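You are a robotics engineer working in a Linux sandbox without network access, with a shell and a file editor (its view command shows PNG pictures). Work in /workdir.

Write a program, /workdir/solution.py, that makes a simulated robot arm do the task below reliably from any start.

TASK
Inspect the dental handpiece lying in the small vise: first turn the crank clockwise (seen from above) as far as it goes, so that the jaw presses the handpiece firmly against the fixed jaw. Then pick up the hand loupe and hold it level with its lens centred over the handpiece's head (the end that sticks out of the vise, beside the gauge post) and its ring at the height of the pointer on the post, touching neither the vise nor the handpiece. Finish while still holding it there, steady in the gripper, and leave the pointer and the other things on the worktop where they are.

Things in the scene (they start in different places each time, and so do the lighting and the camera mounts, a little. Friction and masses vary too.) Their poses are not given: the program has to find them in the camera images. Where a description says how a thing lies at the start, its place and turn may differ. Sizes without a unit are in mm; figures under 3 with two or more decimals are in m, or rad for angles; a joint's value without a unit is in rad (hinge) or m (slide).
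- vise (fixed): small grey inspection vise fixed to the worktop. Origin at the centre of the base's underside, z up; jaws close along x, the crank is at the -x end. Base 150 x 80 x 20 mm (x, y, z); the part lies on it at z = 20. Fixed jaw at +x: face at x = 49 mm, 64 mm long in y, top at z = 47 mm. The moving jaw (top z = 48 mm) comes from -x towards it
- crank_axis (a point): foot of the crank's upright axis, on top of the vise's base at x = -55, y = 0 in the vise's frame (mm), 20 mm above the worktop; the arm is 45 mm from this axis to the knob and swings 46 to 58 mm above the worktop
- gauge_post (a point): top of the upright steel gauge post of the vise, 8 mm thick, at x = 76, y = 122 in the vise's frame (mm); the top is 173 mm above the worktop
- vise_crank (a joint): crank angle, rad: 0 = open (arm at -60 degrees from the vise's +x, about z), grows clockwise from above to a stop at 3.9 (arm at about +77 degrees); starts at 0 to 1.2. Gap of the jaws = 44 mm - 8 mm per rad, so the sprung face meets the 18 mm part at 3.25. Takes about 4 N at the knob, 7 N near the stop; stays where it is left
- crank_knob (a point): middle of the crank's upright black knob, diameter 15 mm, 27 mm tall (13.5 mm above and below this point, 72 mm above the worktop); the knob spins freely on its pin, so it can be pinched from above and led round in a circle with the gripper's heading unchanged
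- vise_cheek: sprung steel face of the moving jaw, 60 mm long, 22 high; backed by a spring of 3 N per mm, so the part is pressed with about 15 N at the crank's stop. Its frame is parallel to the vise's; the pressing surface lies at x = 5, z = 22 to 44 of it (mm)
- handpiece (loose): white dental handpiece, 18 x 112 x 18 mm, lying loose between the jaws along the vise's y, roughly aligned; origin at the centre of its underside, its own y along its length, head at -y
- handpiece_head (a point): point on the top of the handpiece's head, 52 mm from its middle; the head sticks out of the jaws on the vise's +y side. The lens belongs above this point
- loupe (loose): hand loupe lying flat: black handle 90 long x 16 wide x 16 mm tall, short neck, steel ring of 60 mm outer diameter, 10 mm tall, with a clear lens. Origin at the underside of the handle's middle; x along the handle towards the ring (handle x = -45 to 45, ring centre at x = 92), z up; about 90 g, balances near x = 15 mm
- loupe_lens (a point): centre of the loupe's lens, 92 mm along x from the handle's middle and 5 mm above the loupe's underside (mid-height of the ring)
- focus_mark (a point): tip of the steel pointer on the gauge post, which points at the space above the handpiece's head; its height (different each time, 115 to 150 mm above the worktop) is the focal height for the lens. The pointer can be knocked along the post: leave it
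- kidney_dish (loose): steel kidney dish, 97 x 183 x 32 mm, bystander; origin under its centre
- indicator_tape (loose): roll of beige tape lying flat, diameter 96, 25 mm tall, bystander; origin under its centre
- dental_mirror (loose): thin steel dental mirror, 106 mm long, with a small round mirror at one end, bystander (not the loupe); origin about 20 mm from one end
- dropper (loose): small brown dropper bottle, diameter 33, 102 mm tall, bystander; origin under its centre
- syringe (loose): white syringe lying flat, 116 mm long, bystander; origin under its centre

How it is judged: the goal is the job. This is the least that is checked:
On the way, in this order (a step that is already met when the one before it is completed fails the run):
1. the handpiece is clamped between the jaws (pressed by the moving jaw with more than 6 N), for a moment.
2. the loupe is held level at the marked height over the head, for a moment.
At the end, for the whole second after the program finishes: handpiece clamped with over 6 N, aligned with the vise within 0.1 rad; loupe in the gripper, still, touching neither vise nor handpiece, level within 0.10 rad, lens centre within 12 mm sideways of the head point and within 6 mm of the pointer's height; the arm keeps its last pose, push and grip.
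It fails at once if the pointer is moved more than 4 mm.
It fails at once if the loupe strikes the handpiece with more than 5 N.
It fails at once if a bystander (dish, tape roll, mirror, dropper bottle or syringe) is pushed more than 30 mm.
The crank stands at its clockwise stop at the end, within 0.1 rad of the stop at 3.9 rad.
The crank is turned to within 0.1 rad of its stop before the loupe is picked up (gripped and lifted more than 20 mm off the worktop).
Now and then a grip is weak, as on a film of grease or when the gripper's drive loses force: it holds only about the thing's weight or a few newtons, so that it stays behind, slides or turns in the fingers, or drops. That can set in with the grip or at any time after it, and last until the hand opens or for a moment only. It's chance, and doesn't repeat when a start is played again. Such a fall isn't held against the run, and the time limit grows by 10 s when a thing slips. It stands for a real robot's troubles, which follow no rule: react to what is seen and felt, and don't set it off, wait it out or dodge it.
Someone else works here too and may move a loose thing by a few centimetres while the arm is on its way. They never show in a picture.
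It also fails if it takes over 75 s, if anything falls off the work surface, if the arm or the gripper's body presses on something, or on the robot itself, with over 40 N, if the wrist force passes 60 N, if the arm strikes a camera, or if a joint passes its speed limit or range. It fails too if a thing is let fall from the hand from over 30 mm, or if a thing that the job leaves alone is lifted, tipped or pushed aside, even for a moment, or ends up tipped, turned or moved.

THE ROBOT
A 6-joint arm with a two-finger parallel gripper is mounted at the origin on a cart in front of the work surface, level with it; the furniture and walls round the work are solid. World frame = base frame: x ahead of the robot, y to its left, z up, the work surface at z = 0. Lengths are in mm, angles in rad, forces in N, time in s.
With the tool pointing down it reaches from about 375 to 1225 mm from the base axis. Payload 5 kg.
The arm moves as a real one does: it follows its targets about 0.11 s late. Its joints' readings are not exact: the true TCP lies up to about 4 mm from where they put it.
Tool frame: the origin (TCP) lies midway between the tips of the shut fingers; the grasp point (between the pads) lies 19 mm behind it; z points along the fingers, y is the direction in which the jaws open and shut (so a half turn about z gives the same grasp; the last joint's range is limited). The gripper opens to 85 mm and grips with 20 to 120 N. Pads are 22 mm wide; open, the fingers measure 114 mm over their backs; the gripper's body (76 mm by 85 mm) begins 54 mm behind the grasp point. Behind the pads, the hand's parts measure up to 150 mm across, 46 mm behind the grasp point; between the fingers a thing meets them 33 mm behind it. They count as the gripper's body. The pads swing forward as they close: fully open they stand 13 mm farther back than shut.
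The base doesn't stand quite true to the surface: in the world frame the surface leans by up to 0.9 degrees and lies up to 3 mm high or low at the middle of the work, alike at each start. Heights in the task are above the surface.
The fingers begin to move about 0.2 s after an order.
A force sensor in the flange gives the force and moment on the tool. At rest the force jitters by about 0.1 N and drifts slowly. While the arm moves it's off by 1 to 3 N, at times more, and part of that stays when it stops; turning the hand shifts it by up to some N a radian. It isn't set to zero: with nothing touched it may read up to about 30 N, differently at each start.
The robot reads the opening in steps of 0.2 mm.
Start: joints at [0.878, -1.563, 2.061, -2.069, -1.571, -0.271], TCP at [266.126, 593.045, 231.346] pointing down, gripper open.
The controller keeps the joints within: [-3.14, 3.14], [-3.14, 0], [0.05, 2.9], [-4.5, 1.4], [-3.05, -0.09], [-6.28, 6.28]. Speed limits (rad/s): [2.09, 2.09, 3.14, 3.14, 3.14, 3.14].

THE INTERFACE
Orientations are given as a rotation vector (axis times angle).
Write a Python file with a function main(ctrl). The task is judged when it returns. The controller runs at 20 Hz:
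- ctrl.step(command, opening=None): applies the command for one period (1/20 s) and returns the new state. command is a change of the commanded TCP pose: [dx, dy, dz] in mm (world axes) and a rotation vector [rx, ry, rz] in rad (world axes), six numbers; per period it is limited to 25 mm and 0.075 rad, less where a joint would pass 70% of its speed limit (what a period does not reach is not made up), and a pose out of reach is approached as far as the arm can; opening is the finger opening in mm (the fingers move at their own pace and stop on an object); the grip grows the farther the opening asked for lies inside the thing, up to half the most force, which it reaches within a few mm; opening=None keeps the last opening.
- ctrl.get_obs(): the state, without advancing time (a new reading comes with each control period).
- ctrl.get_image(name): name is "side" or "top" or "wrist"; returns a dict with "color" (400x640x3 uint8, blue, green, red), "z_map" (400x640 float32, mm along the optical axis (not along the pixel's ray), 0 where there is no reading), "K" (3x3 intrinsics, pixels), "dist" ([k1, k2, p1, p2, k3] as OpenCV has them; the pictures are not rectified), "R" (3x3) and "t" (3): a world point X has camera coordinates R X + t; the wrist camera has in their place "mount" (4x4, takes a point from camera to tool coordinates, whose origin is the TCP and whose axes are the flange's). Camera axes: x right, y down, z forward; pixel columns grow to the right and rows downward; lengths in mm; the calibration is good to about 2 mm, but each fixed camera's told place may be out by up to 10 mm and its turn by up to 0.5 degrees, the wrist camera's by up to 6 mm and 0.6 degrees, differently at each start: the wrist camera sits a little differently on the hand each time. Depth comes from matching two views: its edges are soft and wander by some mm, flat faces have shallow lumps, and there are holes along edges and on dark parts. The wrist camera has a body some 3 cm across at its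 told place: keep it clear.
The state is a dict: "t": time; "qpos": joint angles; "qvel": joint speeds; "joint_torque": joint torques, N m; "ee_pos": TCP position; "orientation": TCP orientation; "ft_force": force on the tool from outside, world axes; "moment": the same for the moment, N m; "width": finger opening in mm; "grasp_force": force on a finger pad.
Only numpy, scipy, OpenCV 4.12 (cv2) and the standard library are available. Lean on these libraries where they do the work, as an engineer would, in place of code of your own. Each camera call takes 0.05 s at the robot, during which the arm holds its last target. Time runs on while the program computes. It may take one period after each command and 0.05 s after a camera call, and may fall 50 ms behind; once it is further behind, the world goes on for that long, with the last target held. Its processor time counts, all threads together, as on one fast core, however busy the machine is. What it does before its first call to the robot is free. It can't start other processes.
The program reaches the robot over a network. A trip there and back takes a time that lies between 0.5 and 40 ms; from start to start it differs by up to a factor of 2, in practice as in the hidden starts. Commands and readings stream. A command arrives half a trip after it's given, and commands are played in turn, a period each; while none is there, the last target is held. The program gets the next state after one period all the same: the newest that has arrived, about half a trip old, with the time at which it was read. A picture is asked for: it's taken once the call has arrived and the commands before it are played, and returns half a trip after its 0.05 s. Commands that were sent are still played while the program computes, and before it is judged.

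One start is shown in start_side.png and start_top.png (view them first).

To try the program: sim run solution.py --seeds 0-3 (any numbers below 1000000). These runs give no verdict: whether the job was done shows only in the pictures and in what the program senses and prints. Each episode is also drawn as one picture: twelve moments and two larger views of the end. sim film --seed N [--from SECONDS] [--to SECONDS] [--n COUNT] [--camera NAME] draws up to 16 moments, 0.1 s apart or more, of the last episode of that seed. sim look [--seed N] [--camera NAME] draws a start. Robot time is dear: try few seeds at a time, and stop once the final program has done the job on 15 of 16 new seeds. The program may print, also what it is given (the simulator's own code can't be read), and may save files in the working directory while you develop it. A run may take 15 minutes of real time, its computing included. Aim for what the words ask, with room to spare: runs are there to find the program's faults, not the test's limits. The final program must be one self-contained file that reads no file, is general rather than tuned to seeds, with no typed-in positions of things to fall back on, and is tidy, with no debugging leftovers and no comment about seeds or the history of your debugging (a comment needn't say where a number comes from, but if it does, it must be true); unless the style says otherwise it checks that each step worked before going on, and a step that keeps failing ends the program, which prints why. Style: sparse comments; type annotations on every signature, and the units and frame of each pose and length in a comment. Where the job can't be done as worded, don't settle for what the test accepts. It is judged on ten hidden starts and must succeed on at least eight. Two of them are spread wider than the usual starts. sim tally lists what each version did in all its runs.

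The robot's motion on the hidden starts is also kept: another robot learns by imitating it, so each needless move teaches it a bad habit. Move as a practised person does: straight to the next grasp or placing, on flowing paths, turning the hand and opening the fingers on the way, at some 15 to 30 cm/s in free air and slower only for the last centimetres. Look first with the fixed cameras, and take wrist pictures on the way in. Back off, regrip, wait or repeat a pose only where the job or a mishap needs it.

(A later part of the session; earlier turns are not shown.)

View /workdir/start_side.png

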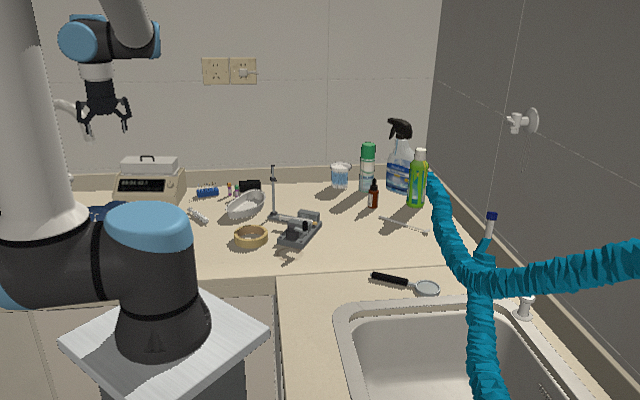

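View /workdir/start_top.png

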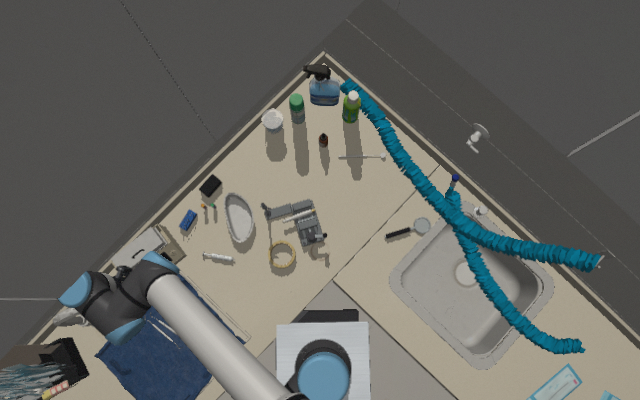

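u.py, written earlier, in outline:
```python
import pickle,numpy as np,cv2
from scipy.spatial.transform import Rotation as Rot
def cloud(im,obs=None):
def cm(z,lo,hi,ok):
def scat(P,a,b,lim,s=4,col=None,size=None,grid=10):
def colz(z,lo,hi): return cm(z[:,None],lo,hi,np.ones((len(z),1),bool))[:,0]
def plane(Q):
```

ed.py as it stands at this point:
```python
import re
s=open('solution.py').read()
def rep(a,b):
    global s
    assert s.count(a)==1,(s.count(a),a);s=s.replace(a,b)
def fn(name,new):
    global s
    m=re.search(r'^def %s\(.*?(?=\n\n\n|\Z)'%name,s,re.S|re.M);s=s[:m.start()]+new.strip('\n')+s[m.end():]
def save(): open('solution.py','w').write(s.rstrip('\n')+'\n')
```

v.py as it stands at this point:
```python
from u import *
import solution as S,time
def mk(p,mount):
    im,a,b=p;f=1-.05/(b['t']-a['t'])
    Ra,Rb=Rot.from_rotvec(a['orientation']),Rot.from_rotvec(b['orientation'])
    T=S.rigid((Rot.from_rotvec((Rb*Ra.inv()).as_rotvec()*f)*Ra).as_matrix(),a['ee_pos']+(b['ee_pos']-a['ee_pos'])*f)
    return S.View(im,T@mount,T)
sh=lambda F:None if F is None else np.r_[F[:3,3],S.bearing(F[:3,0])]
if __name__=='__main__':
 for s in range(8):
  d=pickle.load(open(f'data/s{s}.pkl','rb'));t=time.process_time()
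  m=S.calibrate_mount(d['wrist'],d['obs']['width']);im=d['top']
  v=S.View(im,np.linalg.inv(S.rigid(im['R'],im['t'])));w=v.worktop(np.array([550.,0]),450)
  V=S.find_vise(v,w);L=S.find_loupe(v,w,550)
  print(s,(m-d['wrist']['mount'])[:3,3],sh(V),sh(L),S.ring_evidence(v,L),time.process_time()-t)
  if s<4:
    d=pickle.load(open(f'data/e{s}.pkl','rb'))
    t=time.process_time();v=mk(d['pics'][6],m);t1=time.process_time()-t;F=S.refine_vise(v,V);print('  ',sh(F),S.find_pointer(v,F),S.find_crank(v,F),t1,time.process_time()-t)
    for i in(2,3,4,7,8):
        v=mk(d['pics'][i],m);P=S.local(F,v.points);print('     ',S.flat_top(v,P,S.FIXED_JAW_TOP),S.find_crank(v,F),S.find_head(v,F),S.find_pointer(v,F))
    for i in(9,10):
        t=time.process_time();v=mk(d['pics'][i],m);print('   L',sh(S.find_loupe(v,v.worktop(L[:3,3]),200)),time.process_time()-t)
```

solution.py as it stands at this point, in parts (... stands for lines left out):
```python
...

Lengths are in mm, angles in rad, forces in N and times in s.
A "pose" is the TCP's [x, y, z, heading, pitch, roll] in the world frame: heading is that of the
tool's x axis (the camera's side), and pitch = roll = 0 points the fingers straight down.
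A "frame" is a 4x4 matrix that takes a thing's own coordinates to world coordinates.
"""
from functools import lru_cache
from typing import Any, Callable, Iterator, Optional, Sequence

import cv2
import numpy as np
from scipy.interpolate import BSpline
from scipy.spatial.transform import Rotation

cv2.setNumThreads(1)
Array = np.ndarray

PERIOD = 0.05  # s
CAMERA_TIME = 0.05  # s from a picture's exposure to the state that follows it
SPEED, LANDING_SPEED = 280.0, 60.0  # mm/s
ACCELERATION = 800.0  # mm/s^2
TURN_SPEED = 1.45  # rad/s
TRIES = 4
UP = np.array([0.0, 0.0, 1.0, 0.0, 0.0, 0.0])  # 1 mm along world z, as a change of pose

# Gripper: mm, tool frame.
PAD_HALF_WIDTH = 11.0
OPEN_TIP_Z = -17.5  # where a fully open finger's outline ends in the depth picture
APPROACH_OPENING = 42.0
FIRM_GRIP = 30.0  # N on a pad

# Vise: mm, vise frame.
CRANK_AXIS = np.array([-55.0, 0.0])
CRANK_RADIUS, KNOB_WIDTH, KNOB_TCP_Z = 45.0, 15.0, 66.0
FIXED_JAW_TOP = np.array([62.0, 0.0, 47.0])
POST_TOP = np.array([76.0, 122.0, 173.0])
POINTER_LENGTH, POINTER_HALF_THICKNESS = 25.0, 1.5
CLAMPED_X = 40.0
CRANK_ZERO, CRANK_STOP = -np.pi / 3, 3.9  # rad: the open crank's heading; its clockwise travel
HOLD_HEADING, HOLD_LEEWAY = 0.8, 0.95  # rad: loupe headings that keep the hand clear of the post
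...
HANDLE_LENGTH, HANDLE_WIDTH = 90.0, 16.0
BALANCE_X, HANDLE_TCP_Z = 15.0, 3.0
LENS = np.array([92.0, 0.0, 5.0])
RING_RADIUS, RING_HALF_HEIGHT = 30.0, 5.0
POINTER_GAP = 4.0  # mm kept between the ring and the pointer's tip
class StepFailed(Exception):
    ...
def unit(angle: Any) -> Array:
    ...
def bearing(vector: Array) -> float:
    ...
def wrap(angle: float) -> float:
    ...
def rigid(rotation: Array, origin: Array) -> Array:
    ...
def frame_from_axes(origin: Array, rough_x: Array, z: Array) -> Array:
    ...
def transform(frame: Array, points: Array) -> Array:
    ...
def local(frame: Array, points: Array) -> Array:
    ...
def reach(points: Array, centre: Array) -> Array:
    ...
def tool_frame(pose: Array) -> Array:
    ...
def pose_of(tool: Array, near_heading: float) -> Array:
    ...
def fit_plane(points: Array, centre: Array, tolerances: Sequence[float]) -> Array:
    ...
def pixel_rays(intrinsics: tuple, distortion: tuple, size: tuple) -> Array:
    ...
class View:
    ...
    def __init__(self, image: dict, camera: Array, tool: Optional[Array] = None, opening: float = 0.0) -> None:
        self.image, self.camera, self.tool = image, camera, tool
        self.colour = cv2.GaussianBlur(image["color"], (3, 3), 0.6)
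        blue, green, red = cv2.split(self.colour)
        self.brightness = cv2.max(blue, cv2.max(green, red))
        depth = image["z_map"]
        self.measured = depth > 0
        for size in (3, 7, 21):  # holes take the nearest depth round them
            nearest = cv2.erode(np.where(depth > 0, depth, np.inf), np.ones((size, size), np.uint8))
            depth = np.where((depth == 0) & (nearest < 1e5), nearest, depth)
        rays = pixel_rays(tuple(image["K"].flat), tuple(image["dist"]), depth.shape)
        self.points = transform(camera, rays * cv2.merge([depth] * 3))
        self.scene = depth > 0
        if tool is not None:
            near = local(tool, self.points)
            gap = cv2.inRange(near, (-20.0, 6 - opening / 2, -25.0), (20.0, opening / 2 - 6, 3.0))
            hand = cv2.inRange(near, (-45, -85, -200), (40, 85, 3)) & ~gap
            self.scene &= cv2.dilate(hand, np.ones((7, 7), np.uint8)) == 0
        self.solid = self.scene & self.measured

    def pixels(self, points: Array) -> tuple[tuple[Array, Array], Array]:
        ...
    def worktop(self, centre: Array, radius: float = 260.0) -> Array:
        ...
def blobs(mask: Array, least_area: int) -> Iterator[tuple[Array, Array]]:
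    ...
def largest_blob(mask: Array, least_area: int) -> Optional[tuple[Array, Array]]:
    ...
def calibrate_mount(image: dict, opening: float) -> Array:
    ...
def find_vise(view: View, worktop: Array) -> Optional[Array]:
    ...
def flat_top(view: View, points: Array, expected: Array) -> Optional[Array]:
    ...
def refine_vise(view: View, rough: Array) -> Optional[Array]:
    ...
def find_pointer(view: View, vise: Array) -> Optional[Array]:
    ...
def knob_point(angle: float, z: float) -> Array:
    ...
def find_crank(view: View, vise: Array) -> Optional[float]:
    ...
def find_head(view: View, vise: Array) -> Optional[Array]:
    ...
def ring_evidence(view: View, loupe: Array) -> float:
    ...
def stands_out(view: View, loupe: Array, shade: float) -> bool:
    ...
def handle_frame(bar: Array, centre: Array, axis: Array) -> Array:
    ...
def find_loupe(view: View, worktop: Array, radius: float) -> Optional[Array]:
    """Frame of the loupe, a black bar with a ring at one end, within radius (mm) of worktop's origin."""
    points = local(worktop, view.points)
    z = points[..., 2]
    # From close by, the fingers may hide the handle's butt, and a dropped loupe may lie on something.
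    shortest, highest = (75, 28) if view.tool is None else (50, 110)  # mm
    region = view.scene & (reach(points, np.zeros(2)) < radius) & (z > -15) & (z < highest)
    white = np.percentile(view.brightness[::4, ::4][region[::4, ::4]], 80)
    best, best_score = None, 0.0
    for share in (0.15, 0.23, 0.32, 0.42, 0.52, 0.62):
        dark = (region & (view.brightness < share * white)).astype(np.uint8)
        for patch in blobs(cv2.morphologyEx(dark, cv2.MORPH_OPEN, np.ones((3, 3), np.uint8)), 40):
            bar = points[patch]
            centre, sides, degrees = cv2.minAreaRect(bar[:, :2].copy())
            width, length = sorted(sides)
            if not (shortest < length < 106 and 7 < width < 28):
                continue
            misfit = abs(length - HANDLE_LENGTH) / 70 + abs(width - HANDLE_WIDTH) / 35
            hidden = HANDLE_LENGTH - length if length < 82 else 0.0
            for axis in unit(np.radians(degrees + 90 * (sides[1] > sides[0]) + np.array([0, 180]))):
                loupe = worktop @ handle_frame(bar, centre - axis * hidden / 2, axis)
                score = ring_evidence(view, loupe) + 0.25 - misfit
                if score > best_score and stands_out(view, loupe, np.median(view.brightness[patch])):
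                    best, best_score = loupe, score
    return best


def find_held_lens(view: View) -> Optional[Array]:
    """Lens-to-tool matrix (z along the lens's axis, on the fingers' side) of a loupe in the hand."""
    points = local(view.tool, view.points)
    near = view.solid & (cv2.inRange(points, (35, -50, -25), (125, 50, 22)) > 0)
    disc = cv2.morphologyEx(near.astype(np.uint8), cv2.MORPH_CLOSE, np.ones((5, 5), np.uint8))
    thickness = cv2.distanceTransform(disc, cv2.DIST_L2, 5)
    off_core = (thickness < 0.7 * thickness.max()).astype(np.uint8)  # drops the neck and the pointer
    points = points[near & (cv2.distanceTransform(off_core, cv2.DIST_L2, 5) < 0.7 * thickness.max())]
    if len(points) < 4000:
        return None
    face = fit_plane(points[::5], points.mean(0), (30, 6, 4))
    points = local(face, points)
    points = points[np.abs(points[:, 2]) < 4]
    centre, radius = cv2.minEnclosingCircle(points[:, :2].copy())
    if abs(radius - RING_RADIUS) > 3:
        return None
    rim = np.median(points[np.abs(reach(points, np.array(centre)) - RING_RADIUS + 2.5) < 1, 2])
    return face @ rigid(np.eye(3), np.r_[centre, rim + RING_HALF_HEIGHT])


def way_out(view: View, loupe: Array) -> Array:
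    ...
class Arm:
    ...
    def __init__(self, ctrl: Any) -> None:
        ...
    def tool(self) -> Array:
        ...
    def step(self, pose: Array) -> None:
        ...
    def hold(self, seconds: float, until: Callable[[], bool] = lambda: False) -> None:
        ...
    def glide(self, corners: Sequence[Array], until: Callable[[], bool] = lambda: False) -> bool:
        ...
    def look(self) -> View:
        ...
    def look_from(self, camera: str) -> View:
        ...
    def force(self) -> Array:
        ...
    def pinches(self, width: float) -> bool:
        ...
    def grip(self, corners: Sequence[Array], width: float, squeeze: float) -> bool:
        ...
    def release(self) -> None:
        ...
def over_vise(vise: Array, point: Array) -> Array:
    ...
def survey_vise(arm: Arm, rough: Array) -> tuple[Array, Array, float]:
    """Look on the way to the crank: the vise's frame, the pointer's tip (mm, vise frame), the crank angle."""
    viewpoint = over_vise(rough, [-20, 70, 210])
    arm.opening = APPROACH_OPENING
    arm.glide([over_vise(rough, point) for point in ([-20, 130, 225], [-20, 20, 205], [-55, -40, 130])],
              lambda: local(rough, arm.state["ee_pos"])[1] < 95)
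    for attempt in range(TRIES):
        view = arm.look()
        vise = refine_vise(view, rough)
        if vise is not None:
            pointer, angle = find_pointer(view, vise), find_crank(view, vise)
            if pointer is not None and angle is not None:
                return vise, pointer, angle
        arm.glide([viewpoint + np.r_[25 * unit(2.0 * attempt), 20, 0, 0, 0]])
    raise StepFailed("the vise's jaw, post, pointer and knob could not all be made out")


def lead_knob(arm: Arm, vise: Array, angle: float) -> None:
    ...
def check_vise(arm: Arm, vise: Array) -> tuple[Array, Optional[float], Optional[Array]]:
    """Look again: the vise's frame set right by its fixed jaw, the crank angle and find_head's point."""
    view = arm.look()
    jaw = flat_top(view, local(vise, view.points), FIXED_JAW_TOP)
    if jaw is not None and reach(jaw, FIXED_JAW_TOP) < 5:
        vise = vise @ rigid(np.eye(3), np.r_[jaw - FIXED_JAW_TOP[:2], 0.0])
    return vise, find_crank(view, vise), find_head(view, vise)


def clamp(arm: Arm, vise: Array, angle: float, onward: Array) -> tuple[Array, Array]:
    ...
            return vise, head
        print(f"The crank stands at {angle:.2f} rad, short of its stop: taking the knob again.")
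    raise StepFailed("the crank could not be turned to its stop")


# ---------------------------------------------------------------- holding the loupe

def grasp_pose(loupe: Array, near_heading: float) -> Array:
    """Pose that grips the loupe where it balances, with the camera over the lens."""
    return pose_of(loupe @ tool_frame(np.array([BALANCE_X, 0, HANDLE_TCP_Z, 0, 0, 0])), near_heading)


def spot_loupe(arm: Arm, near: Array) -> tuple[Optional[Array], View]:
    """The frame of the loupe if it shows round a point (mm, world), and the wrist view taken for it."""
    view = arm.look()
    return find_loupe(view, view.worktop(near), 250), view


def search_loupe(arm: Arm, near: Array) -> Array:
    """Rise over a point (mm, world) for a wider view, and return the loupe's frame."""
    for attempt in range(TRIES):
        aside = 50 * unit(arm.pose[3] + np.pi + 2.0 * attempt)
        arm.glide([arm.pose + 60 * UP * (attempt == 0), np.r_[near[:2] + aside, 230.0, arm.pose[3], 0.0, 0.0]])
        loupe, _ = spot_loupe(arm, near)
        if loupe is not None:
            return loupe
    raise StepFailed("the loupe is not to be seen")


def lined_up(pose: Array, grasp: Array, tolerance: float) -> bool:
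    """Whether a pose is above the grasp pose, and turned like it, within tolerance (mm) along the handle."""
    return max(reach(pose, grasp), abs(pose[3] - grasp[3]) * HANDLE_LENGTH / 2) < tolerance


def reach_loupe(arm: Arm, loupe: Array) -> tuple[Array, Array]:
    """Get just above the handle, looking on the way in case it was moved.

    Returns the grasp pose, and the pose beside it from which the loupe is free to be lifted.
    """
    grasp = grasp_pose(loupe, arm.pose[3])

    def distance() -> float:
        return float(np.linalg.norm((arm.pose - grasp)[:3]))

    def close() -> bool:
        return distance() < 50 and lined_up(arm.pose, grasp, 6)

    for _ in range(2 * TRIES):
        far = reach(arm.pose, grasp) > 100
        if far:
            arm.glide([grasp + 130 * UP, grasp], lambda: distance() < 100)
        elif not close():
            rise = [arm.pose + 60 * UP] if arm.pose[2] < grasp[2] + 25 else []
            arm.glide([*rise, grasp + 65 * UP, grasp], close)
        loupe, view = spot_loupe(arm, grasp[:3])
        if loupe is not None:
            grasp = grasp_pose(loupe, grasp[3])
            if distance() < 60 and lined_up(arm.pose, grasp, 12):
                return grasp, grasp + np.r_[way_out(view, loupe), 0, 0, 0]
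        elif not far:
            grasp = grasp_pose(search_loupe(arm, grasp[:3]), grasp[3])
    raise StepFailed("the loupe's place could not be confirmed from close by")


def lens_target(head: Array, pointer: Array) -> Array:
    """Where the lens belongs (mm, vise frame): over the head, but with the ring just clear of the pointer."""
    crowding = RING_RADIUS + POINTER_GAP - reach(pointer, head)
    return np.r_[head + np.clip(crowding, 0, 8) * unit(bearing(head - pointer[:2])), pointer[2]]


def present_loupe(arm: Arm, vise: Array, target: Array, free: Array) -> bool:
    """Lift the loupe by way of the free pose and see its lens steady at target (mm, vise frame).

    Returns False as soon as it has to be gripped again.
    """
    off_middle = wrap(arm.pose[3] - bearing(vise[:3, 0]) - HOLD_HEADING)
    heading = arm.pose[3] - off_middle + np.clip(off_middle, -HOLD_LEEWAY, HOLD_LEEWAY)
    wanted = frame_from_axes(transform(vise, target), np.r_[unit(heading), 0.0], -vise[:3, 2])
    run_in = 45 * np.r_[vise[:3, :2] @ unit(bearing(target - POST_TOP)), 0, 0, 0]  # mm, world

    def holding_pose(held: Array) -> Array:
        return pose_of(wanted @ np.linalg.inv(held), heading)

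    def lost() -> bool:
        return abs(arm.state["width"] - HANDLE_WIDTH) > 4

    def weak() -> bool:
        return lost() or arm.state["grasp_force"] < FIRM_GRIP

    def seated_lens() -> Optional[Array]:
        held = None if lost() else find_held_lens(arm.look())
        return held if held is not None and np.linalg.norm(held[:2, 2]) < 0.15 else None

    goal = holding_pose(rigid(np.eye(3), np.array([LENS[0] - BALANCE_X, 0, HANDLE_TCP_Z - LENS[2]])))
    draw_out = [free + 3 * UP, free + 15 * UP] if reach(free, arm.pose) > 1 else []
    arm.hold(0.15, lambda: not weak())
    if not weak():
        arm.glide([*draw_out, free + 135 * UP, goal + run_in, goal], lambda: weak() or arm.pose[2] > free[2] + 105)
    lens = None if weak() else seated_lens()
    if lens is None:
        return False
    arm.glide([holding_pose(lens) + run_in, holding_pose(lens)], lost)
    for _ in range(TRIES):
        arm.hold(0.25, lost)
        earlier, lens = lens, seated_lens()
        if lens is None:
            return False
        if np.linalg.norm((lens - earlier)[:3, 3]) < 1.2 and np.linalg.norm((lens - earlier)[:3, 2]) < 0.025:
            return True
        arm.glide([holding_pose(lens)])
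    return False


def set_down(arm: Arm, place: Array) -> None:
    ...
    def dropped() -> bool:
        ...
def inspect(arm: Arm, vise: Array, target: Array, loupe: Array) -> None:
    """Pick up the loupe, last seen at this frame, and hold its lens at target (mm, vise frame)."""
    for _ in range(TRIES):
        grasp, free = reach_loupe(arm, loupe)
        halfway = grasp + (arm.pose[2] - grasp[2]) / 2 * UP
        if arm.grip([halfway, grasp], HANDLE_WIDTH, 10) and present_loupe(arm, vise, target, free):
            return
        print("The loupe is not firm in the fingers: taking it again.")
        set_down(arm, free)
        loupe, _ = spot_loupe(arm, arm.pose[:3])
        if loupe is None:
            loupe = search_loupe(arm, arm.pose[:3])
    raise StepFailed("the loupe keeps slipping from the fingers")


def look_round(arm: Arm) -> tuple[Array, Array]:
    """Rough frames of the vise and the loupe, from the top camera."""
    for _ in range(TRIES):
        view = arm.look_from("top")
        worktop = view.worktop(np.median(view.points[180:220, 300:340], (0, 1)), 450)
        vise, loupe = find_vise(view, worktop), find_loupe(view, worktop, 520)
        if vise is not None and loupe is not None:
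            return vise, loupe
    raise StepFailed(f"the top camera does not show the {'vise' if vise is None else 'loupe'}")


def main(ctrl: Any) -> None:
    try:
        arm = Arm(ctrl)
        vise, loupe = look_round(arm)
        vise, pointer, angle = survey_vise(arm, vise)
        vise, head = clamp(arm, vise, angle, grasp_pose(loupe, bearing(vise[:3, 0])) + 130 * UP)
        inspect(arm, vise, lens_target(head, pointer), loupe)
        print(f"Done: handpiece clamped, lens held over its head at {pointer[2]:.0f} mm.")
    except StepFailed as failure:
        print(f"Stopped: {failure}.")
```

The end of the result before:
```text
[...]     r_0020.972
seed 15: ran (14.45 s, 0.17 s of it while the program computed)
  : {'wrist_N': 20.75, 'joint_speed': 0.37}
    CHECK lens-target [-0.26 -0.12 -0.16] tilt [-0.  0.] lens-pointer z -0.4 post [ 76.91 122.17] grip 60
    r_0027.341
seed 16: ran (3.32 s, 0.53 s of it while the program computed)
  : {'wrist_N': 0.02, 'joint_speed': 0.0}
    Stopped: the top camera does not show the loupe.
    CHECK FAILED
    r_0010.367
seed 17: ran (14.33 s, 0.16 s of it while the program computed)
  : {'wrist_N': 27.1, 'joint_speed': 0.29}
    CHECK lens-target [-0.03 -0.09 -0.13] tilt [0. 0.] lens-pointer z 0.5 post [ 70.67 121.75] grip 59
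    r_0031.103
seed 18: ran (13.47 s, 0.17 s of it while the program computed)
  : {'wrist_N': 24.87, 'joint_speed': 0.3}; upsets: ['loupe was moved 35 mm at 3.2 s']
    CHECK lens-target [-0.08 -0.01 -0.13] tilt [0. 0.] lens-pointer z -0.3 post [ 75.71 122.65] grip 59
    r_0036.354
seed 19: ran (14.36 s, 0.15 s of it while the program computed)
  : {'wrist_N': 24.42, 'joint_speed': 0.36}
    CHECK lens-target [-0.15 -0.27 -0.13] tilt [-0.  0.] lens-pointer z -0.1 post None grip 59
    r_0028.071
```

```bash
cd /workdir; grep -A18 -E "^seed (9|11):" last.txt; grep drawn last.txt | grep -E "seed (11|16)"; cp $(ls -t pics/film_*_11.png | head -1) b.png; python3 - <<'E'
from u import *
d=pickle.load(open('data/r_0010.367.pkl','rb'));a=cv2.resize(d['pics'][1][0]['color'][110:310,180:500],None,fx=3,fy=3,interpolation=0)
d=pickle.load(open('data/r_0025.822.pkl','rb'));p=[cv2.resize(q[0]['color'],(480,300)) for q in d['pics'][4:8]]
cv2.imwrite('a.png',np.hstack([a,np.vstack([np.hstack(p[:2]),np.hstack(p[2:])])]))
E
```

View /workdir/a.png

View /workdir/b.png

```text
seed 9: ran (17.11 s, 0.23 s of it while the program computed)
  peaks (forces smoothed over 0.04 s; joint_speed as a share of its limit): {'wrist_N': 28.48, 'joint_speed': 0.51}; upsets: ['loupe was moved 22 mm at 8.3 s']
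  printed:
    0.31 find_loupe [ 502.35 -246.63    0.95    1.47    0.     -0.01]
    2.74 refine_vise [646.24  49.11   2.09   0.22  -0.    -0.  ]
    2.74 find_crank 0.0653638859565806
    6.64 lead_knob (array([-44.86,  43.68,  66.  ]), array([-20.29,   3.34,  19.46]), 21.204067297512665)
    7.33 find_crank 3.90173675344235
    7.33 check_vise (array([-1.01, -0.62, -0.  ]), array([40.6 , 77.89]))
    7.33 lens_target (array([ 39.04,  76.14, 130.93]), array([-1.56, -1.75]))
    8.61 find_loupe None
    9.09 find_loupe None
    10.47 find_loupe [ 474.25 -262.02    0.61    1.45    0.01   -0.01]
    11.41 find_loupe [ 474.66 -261.19    0.98    1.45    0.01   -0.01]
    12.83 find_held_lens [74.45  0.53 -1.43 -0.    0.01  0.  ]
    14.57 find_held_lens [74.56  0.46 -1.38  0.    0.01 -0.  ]
    Done: handpiece clamped, lens held over its head at 131 mm.
    15.73 find_held_lens [74.63  0.63 -1.37  0.    0.01 -0.  ]
    CHECK lens-target [ 0.11  0.16 -0.13] tilt [-0.  0.] lens-pointer z -0.4 post None grip 59
--
seed 11: stopped at 10.89 s: the arm or the gripper's body pressed on something with over 40 N (gripper body/arm wrist3 on bottle_green_c1) (10.89 s, 0.17 s of it while the program computed)
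  peaks (forces smoothed over 0.04 s; joint_speed as a share of its limit): {'wrist_N': 42.36, 'joint_speed': 0.39}
  printed:
    0.31 find_loupe [ 566.51 -266.27   -0.42   -1.45    0.01   -0.01]
    2.34 refine_vise [552.68 143.43   4.79  -0.38   0.01   0.  ]
    2.34 find_crank 1.1017506061117597
    5.89 lead_knob (array([-45.71,  45.6 ,  65.99]), array([-12.34,  12.35,  18.54]), 17.344960710033774)
    6.58 find_crank 3.9075867973474727
    6.58 check_vise (array([0.92, 1.89, 0.  ]), array([39.95, 76.84]))
    6.58 lens_target (array([ 39.23,  76.06, 136.63]), array([-0.71, -0.79]))
    8.41 find_loupe [ 580.82 -276.42   -0.46   -1.43    0.02   -0.  ]
    8.89 find_loupe [ 757.5  -239.15   24.      0.8     0.47    0.45]
    10.37 find_loupe None
seed 12: ran (13.62 s, 0.23 s of it while the program computed)
  peaks (forces smoothed over 0.04 s; joint_speed as a share of its limit): {'wrist_N': 24.67, 'joint_speed': 0.38}
  printed:
    0.32 find_loupe [ 587.22 -208.35   -1.42    0.52    0.     -0.01]
    2.70 refine_vise [528.6   13.84   2.39  -0.27   0.    -0.01]
    2.70 find_crank 1.059721916150784
seed 11 drawn, picture: /workdir/pics/film_41_11.png
seed 16 drawn, picture: /workdir/pics/film_41_16.png
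```

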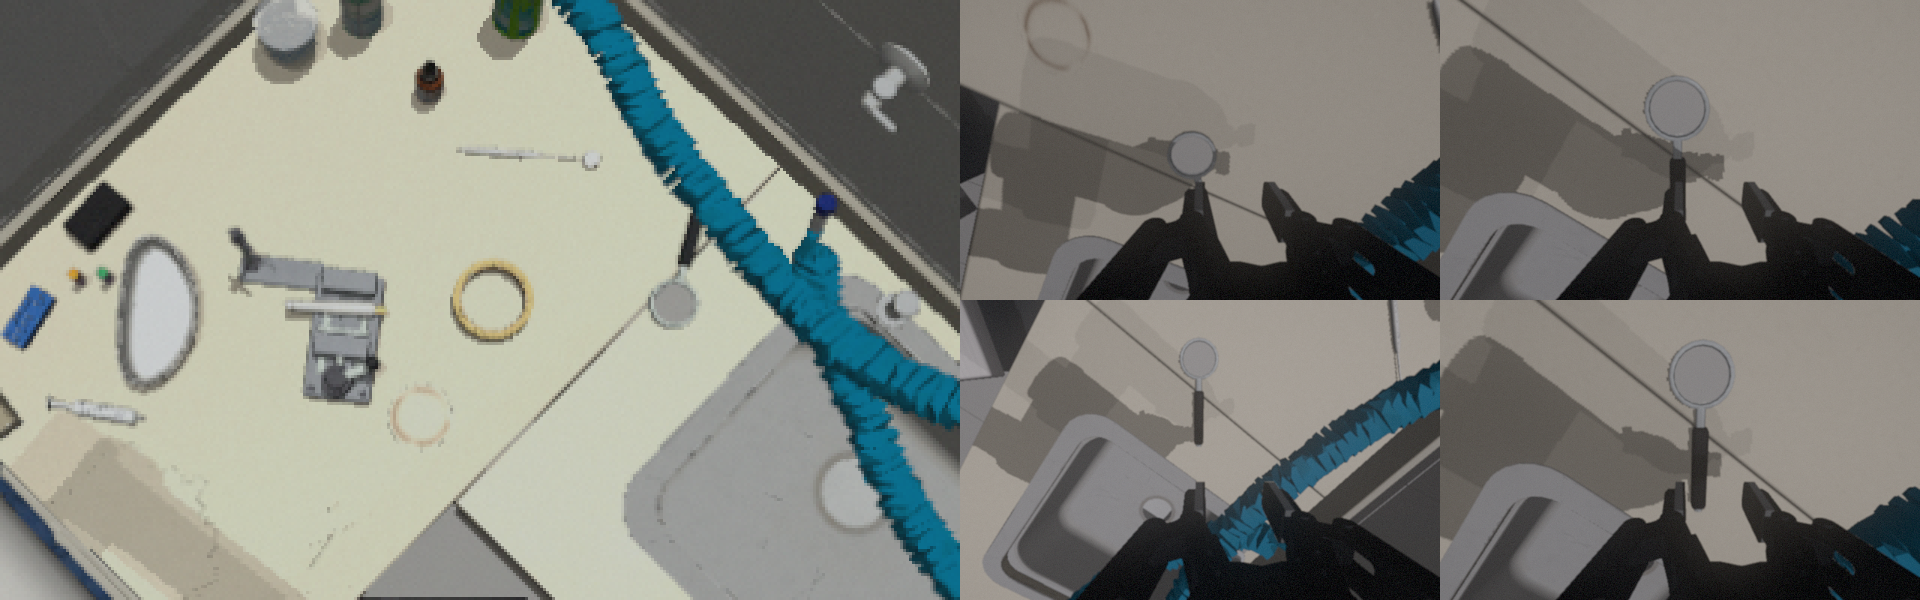

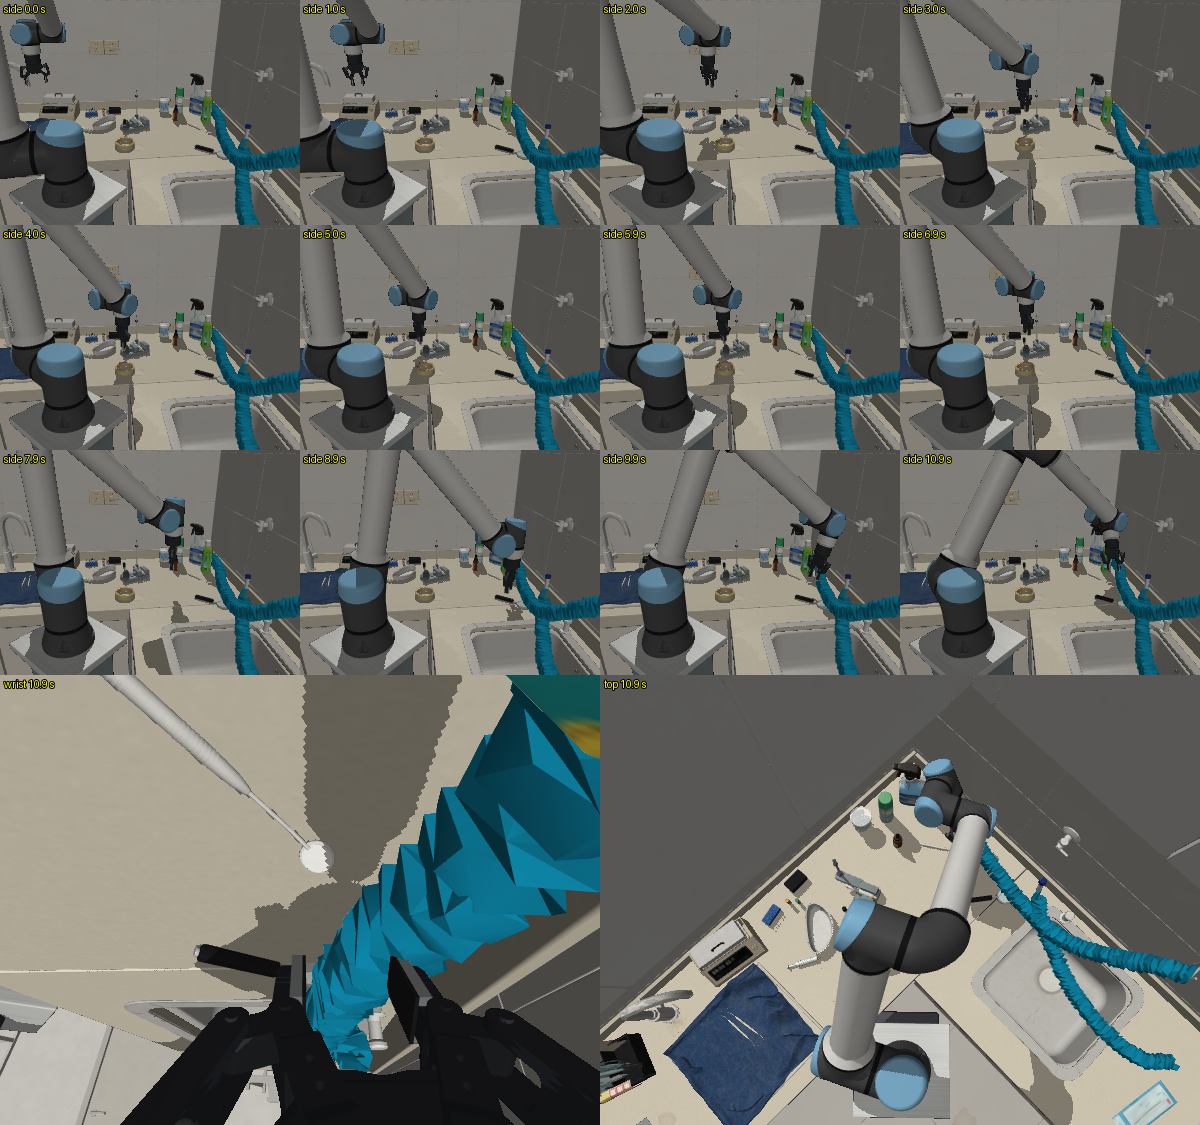

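```bash
cd /workdir; python3 - <<'E'
from ed import *
rep("Iterator, Optional,","Iterator, NamedTuple, Optional,")
rep("from scipy.spatial.transform","from scipy.spatial import KDTree\nfrom scipy.spatial.transform")
rep("FIRM_GRIP = 30.0  # N on a pad\n","""FIRM_GRIP = 30.0  # N on a pad
HAND_BOXES = np.array([  # centre and half size: fingertips, fingers, knuckles, body, camera
    [[0, 0, -12], [11, 30, 12]], [[0, 0, -34], [14, 42, 10]], [[0, 0, -72], [20, 66, 28]],
    [[0, 0, -136], [38, 43, 63]], [[80, -22, -142], [18, 18, 18]]])
""")
rep('''        depth = image["z_map"]
''','''        self.grey = self.brightness - cv2.min(blue, cv2.min(green, red)) < self.brightness // 4 + 14
        depth = image["z_map"]
''')
rep('''    # From close by, the fingers may hide the handle's butt, and a dropped loupe may lie on something.
    shortest, highest = (75, 28) if view.tool is None else (50, 110)  # mm
''','''    highest = 28 if view.tool is None else 110  # mm; a loupe the hand has dropped may lie on something
''')
rep("dark = (region & (","dark = (region & view.grey & (")
rep("np.uint8)), 40):\n            bar","np.uint8)), 25):\n            bar")
rep("shortest < length","30 < length")
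rep("if length < 82 else 0.0","if length < 82 else 0.0  # mm of the butt")
rep("score = ring_evidence(view, loupe) + 0.25 - misfit","lies_flat = abs(local(worktop, loupe[:3, 3])[2]) < 1\n                score = ring_evidence(view, loupe) - misfit + (0.5 if lies_flat else -0.2)")
rep("def find_held_lens(",'''def track_loupe(view: View, expected: Array) -> Optional[Array]:
    """Frame of the loupe lying flat near its expected frame, from its relief; parts of it may be hidden."""
    cell, half = 2.0, 110  # mm per cell; cells from the middle to the edge
    worktop = view.worktop(expected[:3, 3])
    expected = frame_from_axes(worktop[:3, 3], expected[:3, 0], worktop[:3, 2])
    points = local(expected, view.points)
    low = view.scene & (cv2.inRange(points, (-cell * half, -cell * half, -9.0), (cell * half, cell * half, 19.0)) > 0)
    x, y, z = points[low].T
    hidden, ground, lens, handle = range(4)
    relief = np.full((2 * half + 1, 2 * half + 1), hidden)
    relief[np.rint(x / cell).astype(int) + half, np.rint(y / cell).astype(int) + half] = np.select(
        [z < 4, z < 11.5, view.grey[low]], [ground, lens, handle], hidden)

    spokes = unit(np.linspace(-2.7, 2.7, 24))
    along = np.linspace(-42, 42, 15)
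    model = [  # sample points (mm, loupe frame), and what each kind of cell scores there
        (np.array([(u, v) for u in along for v in (-5, 0, 5)]), (0, -1, -1, 1)),
        (LENS[:2] + np.r_[26 * spokes, 13 * spokes[::2], [[-36, 0], [-39, 0], [-42, 0]]], (0, -1, 1, -1)),
        (np.r_[[(u, v) for u in along for v in (-12, 12)], LENS[:2] + 34 * spokes], (0, 0, -1, -1))]
    layers = [(samples, np.array(scores, np.int16)[relief]) for samples, scores in model]
    turns, span = np.linspace(-0.45, 0.45, 31), 36  # rad; cells searched to each side
    score = np.zeros((len(turns), 2 * span + 1, 2 * span + 1), np.int16)
    for plane, turn in zip(score, turns):
        for samples, layer in layers:
            for i, j in np.rint(samples @ unit([turn, turn + np.pi / 2]) / cell).astype(int) + half:
                plane += layer[i - span:i + span + 1, j - span:j + span + 1]
    if score.max() < 24:
        return None
    best = np.argwhere(score >= score.max() - 1)
    turn, shift = np.median(turns[best[:, 0]]), (np.median(best[:, 1:], 0) - span) * cell
    return expected @ frame_from_axes(np.r_[shift, 0.0], np.r_[unit(turn), 0.0], UP[:3])


def find_held_lens(''')
rep('''def find_held_lens(view: View) -> Optional[Array]:
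    """Lens-to-tool matrix (z along the lens's axis, on the fingers' side) of a loupe in the hand."""
    points = local(view.tool, view.points)
    near = view.solid & (cv2.inRange(points, (35, -50, -25), (125, 50, 22)) > 0)''','''def find_held_lens(view: View, expected: Array) -> Optional[Array]:
    """Lens-to-tool matrix of the loupe in the hand, unless it has strayed far from the expected one."""
    points = local(view.tool @ expected, view.points)
    near = view.solid & (cv2.inRange(points, (-42, -50, -22), (48, 50, 22)) > 0)''')
rep("    if len(points) < 4000:","    if len(points) < 3000:")
rep("if abs(radius - RING_RADIUS) > 3:","if abs(radius - RING_RADIUS) > 3 or np.linalg.norm(face[:2, 2]) > 0.15:")
rep("return face @ rigid(np.eye(3), np.r_[centre, rim + RING_HALF_HEIGHT])","return expected @ face @ rigid(np.eye(3), np.r_[centre, rim - RING_HALF_HEIGHT])")
fn('way_out','@@');rep("@@\n\n\n","")
fn('grasp_pose','''
class Grasp(NamedTuple):
    pose: Array
    free: Array  # the pose beside it from which the loupe can be lifted straight up
    lens: Array  # lens-to-tool matrix, mm


def choose_grip(loupe: Array, obstacles: Array) -> Array:
    """Tool-to-loupe matrix, camera over the lens: upright at the balance point, if the obstacles allow.

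    obstacles are points: mm, world frame.
    """
    near = local(loupe, obstacles)
    near = near[reach(near, np.zeros(2)) < 160]
    options = [(shift, lean) for shift in (0, 10, 18, -10, -20, -30, -40) for lean in (0, 0.2, -0.2, 0.4, -0.4)]
    best, best_room = np.eye(4), -np.inf
    for shift, lean in sorted(options, key=lambda option: abs(option[0]) + 60 * abs(option[1])):
        grip = tool_frame(np.array([BALANCE_X + shift, 0, HANDLE_TCP_Z + PAD_HALF_WIDTH * abs(lean), 0, lean, 0]))
        points = (near - grip[:3, 3]) @ grip[:3, :3]
        room = (np.abs(points[:, None] - HAND_BOXES[:, 0]) - HAND_BOXES[:, 1]).max(2).min(initial=np.inf)
        if room > best_room + 1:
            best, best_room = grip, room
        if best_room > 6:
            break
    return best


def way_out(loupe: Array, obstacles: Array) -> Array:
    """Shortest level shift that draws the loupe from under the obstacle points; both in mm, world frame."""
    near = local(loupe, obstacles)[:, :2]
    tree = KDTree(near[reach(near, LENS / 2) < 250])
    discs = np.array([[-40.0, 0.0], [-20.0, 0.0], [BALANCE_X, 0.0], [40.0, 0.0], LENS[:2]])  # mm, loupe frame
    radii = np.array([HANDLE_WIDTH / 2] * 4 + [RING_RADIUS])
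    for distance in range(0, 130, 10):
        shifts = distance * unit(np.arange(16) * np.pi / 8)
        room = (tree.query(shifts[:, None] + discs)[0] - radii).min(1)
        if room.max() > (15 if distance else 8):
            return loupe[:3, :2] @ shifts[room.argmax()]
    return np.zeros(3)


def plan_grasp(loupe: Array, grip: Array, obstacles: Array, near_heading: float) -> Grasp:
    """The grasp of a loupe frame with choose_grip's matrix, least turned from near_heading (rad, world)."""
    pose = pose_of(loupe @ grip, near_heading)
    return Grasp(pose, pose + np.r_[way_out(loupe, obstacles), 0, 0, 0], np.linalg.inv(grip) @ rigid(np.eye(3), LENS))
''')
rep('''    near = local(loupe, obstacles)[:, :2]
    tree = KDTree(near[reach(near, LENS / 2) < 250])''','''    near = local(loupe, obstacles)
    tree = KDTree(near[(reach(near, LENS / 2) < 250) & (near[:, 2] > HANDLE_WIDTH), :2])''')
fn('spot_loupe','@@');rep("@@\n\n\n","")
rep('''        loupe, _ = spot_loupe(arm, near)
''','''        view = arm.look()
        loupe = find_loupe(view, view.worktop(near), 300)
''')
fn('reach_loupe','''
def spot_loupe(arm: Arm, expected: Array) -> Optional[Array]:
    """The loupe's frame, if a wrist view shows it near the expected frame."""
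    view = arm.look()
    loupe = track_loupe(view, expected)
    return loupe if loupe is not None else find_loupe(view, view.worktop(expected[:3, 3]), 90)


def reach_loupe(arm: Arm, loupe: Array, obstacles: Array) -> tuple[Array, Grasp]:
    """Get just above the handle, looking on the way in case it was moved: the loupe's frame and its grasp."""
    grip = choose_grip(loupe, obstacles)
    goal = pose_of(loupe @ grip, arm.pose[3])

    def distance() -> float:
        return float(np.linalg.norm((arm.pose - goal)[:3]))

    def close() -> bool:
        return distance() < 50 and lined_up(arm.pose, goal, 6)

    for _ in range(2 * TRIES):
        far = reach(arm.pose, goal) > 100
        if far:
            arm.glide([goal + 130 * UP, goal], lambda: distance() < 100)
        elif not close():
            rise = [arm.pose + 60 * UP] if arm.pose[2] < goal[2] + 25 else []
            arm.glide([*rise, goal + 65 * UP, goal], close)
        seen = spot_loupe(arm, loupe)
        if seen is None and far:
            continue
        if seen is None:
            seen = search_loupe(arm, goal[:3])
        if reach(seen[:3, 3], loupe[:3, 3]) > 8:
            grip = choose_grip(seen, obstacles)
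        loupe, goal = seen, pose_of(seen @ grip, goal[3])
        if distance() < 60 and lined_up(arm.pose, goal, 12):
            free = goal + np.r_[way_out(loupe, obstacles), 0, 0, 0]
            return loupe, Grasp(goal, free, np.linalg.inv(grip) @ rigid(np.eye(3), LENS))
    raise StepFailed("the loupe's place could not be confirmed from close by")
''')
fn('plan_grasp','@@');rep("@@\n\n\n","")
rep("target: Array, free: Array) -> bool:","target: Array, grasp: Grasp) -> bool:")
rep("Lift the loupe by way of the free pose and see its lens steady at","Carry the gripped loupe until its lens is seen steady at")
rep('''np.r_[unit(heading), 0.0], -vise[:3, 2])''','''np.r_[unit(heading), 0.0], vise[:3, 2])''')
rep('''        held = None if lost() else find_held_lens(arm.look())
        return held if held is not None and np.linalg.norm(held[:2, 2]) < 0.15 else None
''','''        return None if lost() else find_held_lens(arm.look(), grasp.lens)
''')
rep("    goal = holding_pose(rigid(np.eye(3), np.array([LENS[0] - BALANCE_X, 0, HANDLE_TCP_Z - LENS[2]])))\n","    free, goal = grasp.free, holding_pose(grasp.lens)\n")
fn('inspect','''
def inspect(arm: Arm, vise: Array, target: Array, loupe: Array, obstacles: Array) -> None:
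    """Pick up the loupe, last seen at this frame, and hold its lens at target (mm, vise frame)."""
    for _ in range(TRIES):
        loupe, grasp = reach_loupe(arm, loupe, obstacles)
        halfway = grasp.pose + (arm.pose[2] - grasp.pose[2]) / 2 * UP
        if arm.grip([halfway, grasp.pose], HANDLE_WIDTH, 10) and present_loupe(arm, vise, target, grasp):
            return
        print("The loupe is not firm in the fingers: taking it again.")
        set_down(arm, grasp.free)
        if arm.pose[2] < grasp.pose[2] + 50:
            loupe = rigid(np.eye(3), np.r_[(arm.pose - grasp.pose)[:2], 0.0]) @ loupe
        else:
            loupe = search_loupe(arm, arm.pose[:3])
    raise StepFailed("the loupe keeps slipping from the fingers")
''')
fn('look_round','''
def look_round(arm: Arm) -> tuple[Array, Array, Array]:
    """From the top camera: rough frames of the vise and the loupe, and points on tall things (mm, world)."""
    for _ in range(TRIES):
        view = arm.look_from("top")
        worktop = view.worktop(np.median(view.points[180:220, 300:340], (0, 1)), 450)
        vise, loupe = find_vise(view, worktop), find_loupe(view, worktop, 520)
        if vise is not None and loupe is not None:
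            height = local(worktop, view.points)[..., 2]
            return vise, loupe, view.points[view.solid & (height > 30) & (height < 250)]
    raise StepFailed(f"the top camera does not show the {'vise' if vise is None else 'loupe'}")
''')
fn('main','''
def main(ctrl: Any) -> None:
    try:
        arm = Arm(ctrl)
        rough_vise, loupe, obstacles = look_round(arm)
        vise, pointer, angle = survey_vise(arm, rough_vise)
        top_correction = rigid(np.eye(3), vise[:3, 3] - rough_vise[:3, 3])
        loupe, obstacles = top_correction @ loupe, transform(top_correction, obstacles)
        over_loupe = pose_of(loupe @ tool_frame(130 * UP), arm.pose[3])
        vise, head = clamp(arm, vise, angle, over_loupe)
        inspect(arm, vise, lens_target(head, pointer), loupe, obstacles)
        print(f"Done: handpiece clamped, lens held over its head at {pointer[2]:.0f} mm.")
    except StepFailed as failure:
        print(f"Stopped: {failure}.")
''')
save()
E
cat > v5.py <<'E'
from v import *
import glob
np.set_printoptions(precision=2)
for f in sorted(glob.glob('data/r_*')):
    d=pickle.load(open(f,'rb'));p=d['pics'];m=S.calibrate_mount(p[0][0],p[0][1]['width']);im=p[1][0]
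    v=S.View(im,np.linalg.inv(S.rigid(im['R'],im['t'])))
    class A:
        def look_from(s,n):return v
    V,L,O=S.look_round(A());t=time.process_time();g=S.choose_grip(L,O);wo=S.way_out(L,O);t=time.process_time()-t
    v.scene&=S.reach(v.points,L[:3,3])>60
    print(f,sh(L),S.pose_of(g,0)[[0,4]],wo[:2],'%.3f'%t,'runner-up',sh(S.find_loupe(v,v.worktop(np.array([550.,0]),450),520)))
    for q in p[4:6]:
        if 'mount' in q[0] and 'refine_vise' in d['res']:
            t=time.process_time();w=mk(q,m);print('     ',sh(S.track_loupe(w,L)),sh(d['res']['find_loupe']),'%.3f'%(time.process_time()-t))
E
python3 v5.py
```

```text
data/r_0001.875.pkl [ 587.22 -208.35   -1.42    0.52] [15.  0.] [0. 0.] 0.002 runner-up None
      [ 588.01 -221.74   -0.81    0.52] [ 589.24 -217.76   -0.74    0.52] 0.022
      [ 588.75 -219.01   -0.74    0.52] [ 589.24 -217.76   -0.74    0.52] 0.021
data/r_0004.485.pkl [ 500.83 -178.09   -1.75    0.68] [15.  0.] [0. 0.] 0.001 runner-up None
      [ 495.38 -182.48    1.67    0.68] [ 494.86 -183.1     1.      0.69] 0.020
      [ 494.61 -183.11    1.01    0.68] [ 494.86 -183.1     1.      0.69] 0.021
data/r_0010.367.pkl [ 610.82 -338.83    6.7     2.85] [33.   0.4] [-46.38  38.07] 0.023 runner-up None
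data/r_0010.906.pkl [ 544.17 -207.04   -3.69   -0.5 ] [15.  0.] [0. 0.] 0.002 runner-up None
      [ 547.25 -220.14    0.01   -0.5 ] [ 547.7  -218.09    1.04   -0.52] 0.022
      [ 547.34 -217.91    1.04   -0.5 ] [ 547.7  -218.09    1.04   -0.52] 0.020
data/r_0012.359.pkl [ 586.77 -249.78    0.3    -1.04] [15.  0.] [-25.24  43.16] 0.002 runner-up None
      [ 585.77 -248.05    0.4    -1.04] [ 585.54 -248.48    0.25   -1.02] 0.022
      [ 585.77 -248.05    0.26   -1.04] [ 585.54 -248.48    0.25   -1.02] 0.021
data/r_0014.617.pkl [ 516.74 -268.92   -0.38   -1.76] [15.  0.] [0. 0.] 0.002 runner-up None
      [ 525.47 -255.32    0.42   -1.78] [ 525.39 -257.15   -0.09   -1.77] 0.021
      [ 525.47 -255.32   -0.1    -1.78] [ 525.39 -257.15   -0.09   -1.77] 0.022
data/r_0014.688.pkl [ 579.2  -200.32    0.57    2.55] [15.  0.] [0. 0.] 0.001 runner-up None
      [ 564.8  -171.46    1.65    2.55] [ 564.51 -171.66    0.95    2.54] 0.021
      [ 566.46 -172.57    1.      2.55] [ 564.51 -171.66    0.95    2.54] 0.022
data/r_0020.704.pkl [ 440.72 -160.94   -4.4    -0.29] [15.  0.] [0. 0.] 0.001 runner-up None
      [ 441.11 -163.15    2.04   -0.29] [ 443.84 -163.86    1.86   -0.3 ] 0.020
      [ 443.03 -163.71    1.87   -0.29] [ 443.84 -163.86    1.86   -0.3 ] 0.021
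data/r_0020.972.pkl [ 634.5  -258.51    3.67    1.54] [33.  0.] [-13.75  14.52] 0.004 runner-up None
      [ 634.12 -272.51    0.81    1.48] [ 635.73 -272.41    0.52    1.5 ] 0.021
      [ 636.07 -274.56    0.67    1.51] [ 635.73 -272.41    0.52    1.5 ] 0.022
data/r_0023.022.pkl [ 568.31 -119.17  -11.27    2.84] [15.  0.] [0. 0.] 0.001 runner-up None
      [ 583.57 -124.      1.29    2.84] [ 581.23 -124.44    0.66    2.85] 0.021
      [ 581.66 -123.39    0.66    2.84] [ 581.23 -124.44    0.66    2.85] 0.022
data/r_0024.409.pkl [ 615.49 -242.5    -4.23   -2.89] [33.   0.4] [0. 0.] 0.012 runner-up None
      [ 624.38 -264.99   -0.44   -2.89] [ 623.58 -262.17   -0.6    -2.89] 0.020
      [ 623.63 -262.09   -0.59   -2.89] [ 623.58 -262.17   -0.6    -2.89] 0.020
data/r_0024.646.pkl [ 601.83 -196.45    0.87   -2.07] [15.  0.] [0. 0.] 0.001 runner-up None
      [ 600.87 -198.21    1.63   -2.07] [ 598.17 -198.66    1.29   -2.06] 0.020
      [ 598.16 -199.02    1.29   -2.07] [ 598.17 -198.66    1.29   -2.06] 0.020
data/r_0025.822.pkl [ 502.35 -246.63    0.95    1.47] [15.  0.] [0. 0.] 0.001 runner-up None
      [ 477.45 -264.21    0.06    1.47] [ 474.66 -261.19    0.98    1.45] 0.021
      [ 473.68 -261.82    0.12    1.45] [ 474.66 -261.19    0.98    1.45] 0.021
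data/r_0027.341.pkl [681.82 -73.85   0.55  -2.58] [15.  0.] [0. 0.] 0.001 runner-up None
      [685.47 -83.37   0.92  -2.58] [684.66 -84.63   0.68  -2.58] 0.022
      [683.78 -84.43   0.68  -2.58] [684.66 -84.63   0.68  -2.58] 0.022
data/r_0028.071.pkl [ 613.22 -145.18   -3.66    0.53] [15.  0.] [0. 0.] 0.001 runner-up None
      [ 606.32 -163.11    1.35    0.53] [ 608.93 -159.97    1.62    0.48] 0.023
      [ 608.91 -161.59    1.61    0.53] [ 608.93 -159.97    1.62    0.48] 0.023
data/r_0031.103.pkl [ 453.8  -259.39   -5.02   -0.66] [15.  0.] [0. 0.] 0.001 runner-up None
      [ 462.88 -268.91    1.76   -0.66] [ 465.37 -269.67    0.63   -0.66] 0.020
      [ 463.67 -269.52    0.66   -0.66] [ 465.37 -269.67    0.63   -0.66] 0.021
data/r_0031.470.pkl [ 566.82 -199.49    5.32   -0.32] [15.  0.] [0. 0.] 0.002 runner-up None
      [ 576.32 -215.29    0.49   -0.32] [ 576.66 -215.72    0.34   -0.32] 0.023
      [ 576.32 -215.29    0.35   -0.32] [ 576.66 -215.72    0.34   -0.32] 0.025
data/r_0035.756.pkl [ 652.11 -218.22    7.36    2.65] [15.  0.] [0. 0.] 0.001 runner-up None
      [ 625.53 -255.03   -1.28    2.68] [ 623.33 -252.09   -0.32    2.68] 0.021
      [ 624.25 -253.2    -0.34    2.66] [ 623.33 -252.09   -0.32    2.68] 0.022
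data/r_0036.354.pkl [ 431.28 -110.41   -5.66   -0.56] [25.  0.] [0. 0.] 0.001 runner-up None
      [ 459.47 -106.81    1.49   -0.56] [ 460.11 -107.22    1.46   -0.57] 0.021
      [ 459.47 -106.81    1.5    -0.56] [ 460.11 -107.22    1.46   -0.57] 0.022
```

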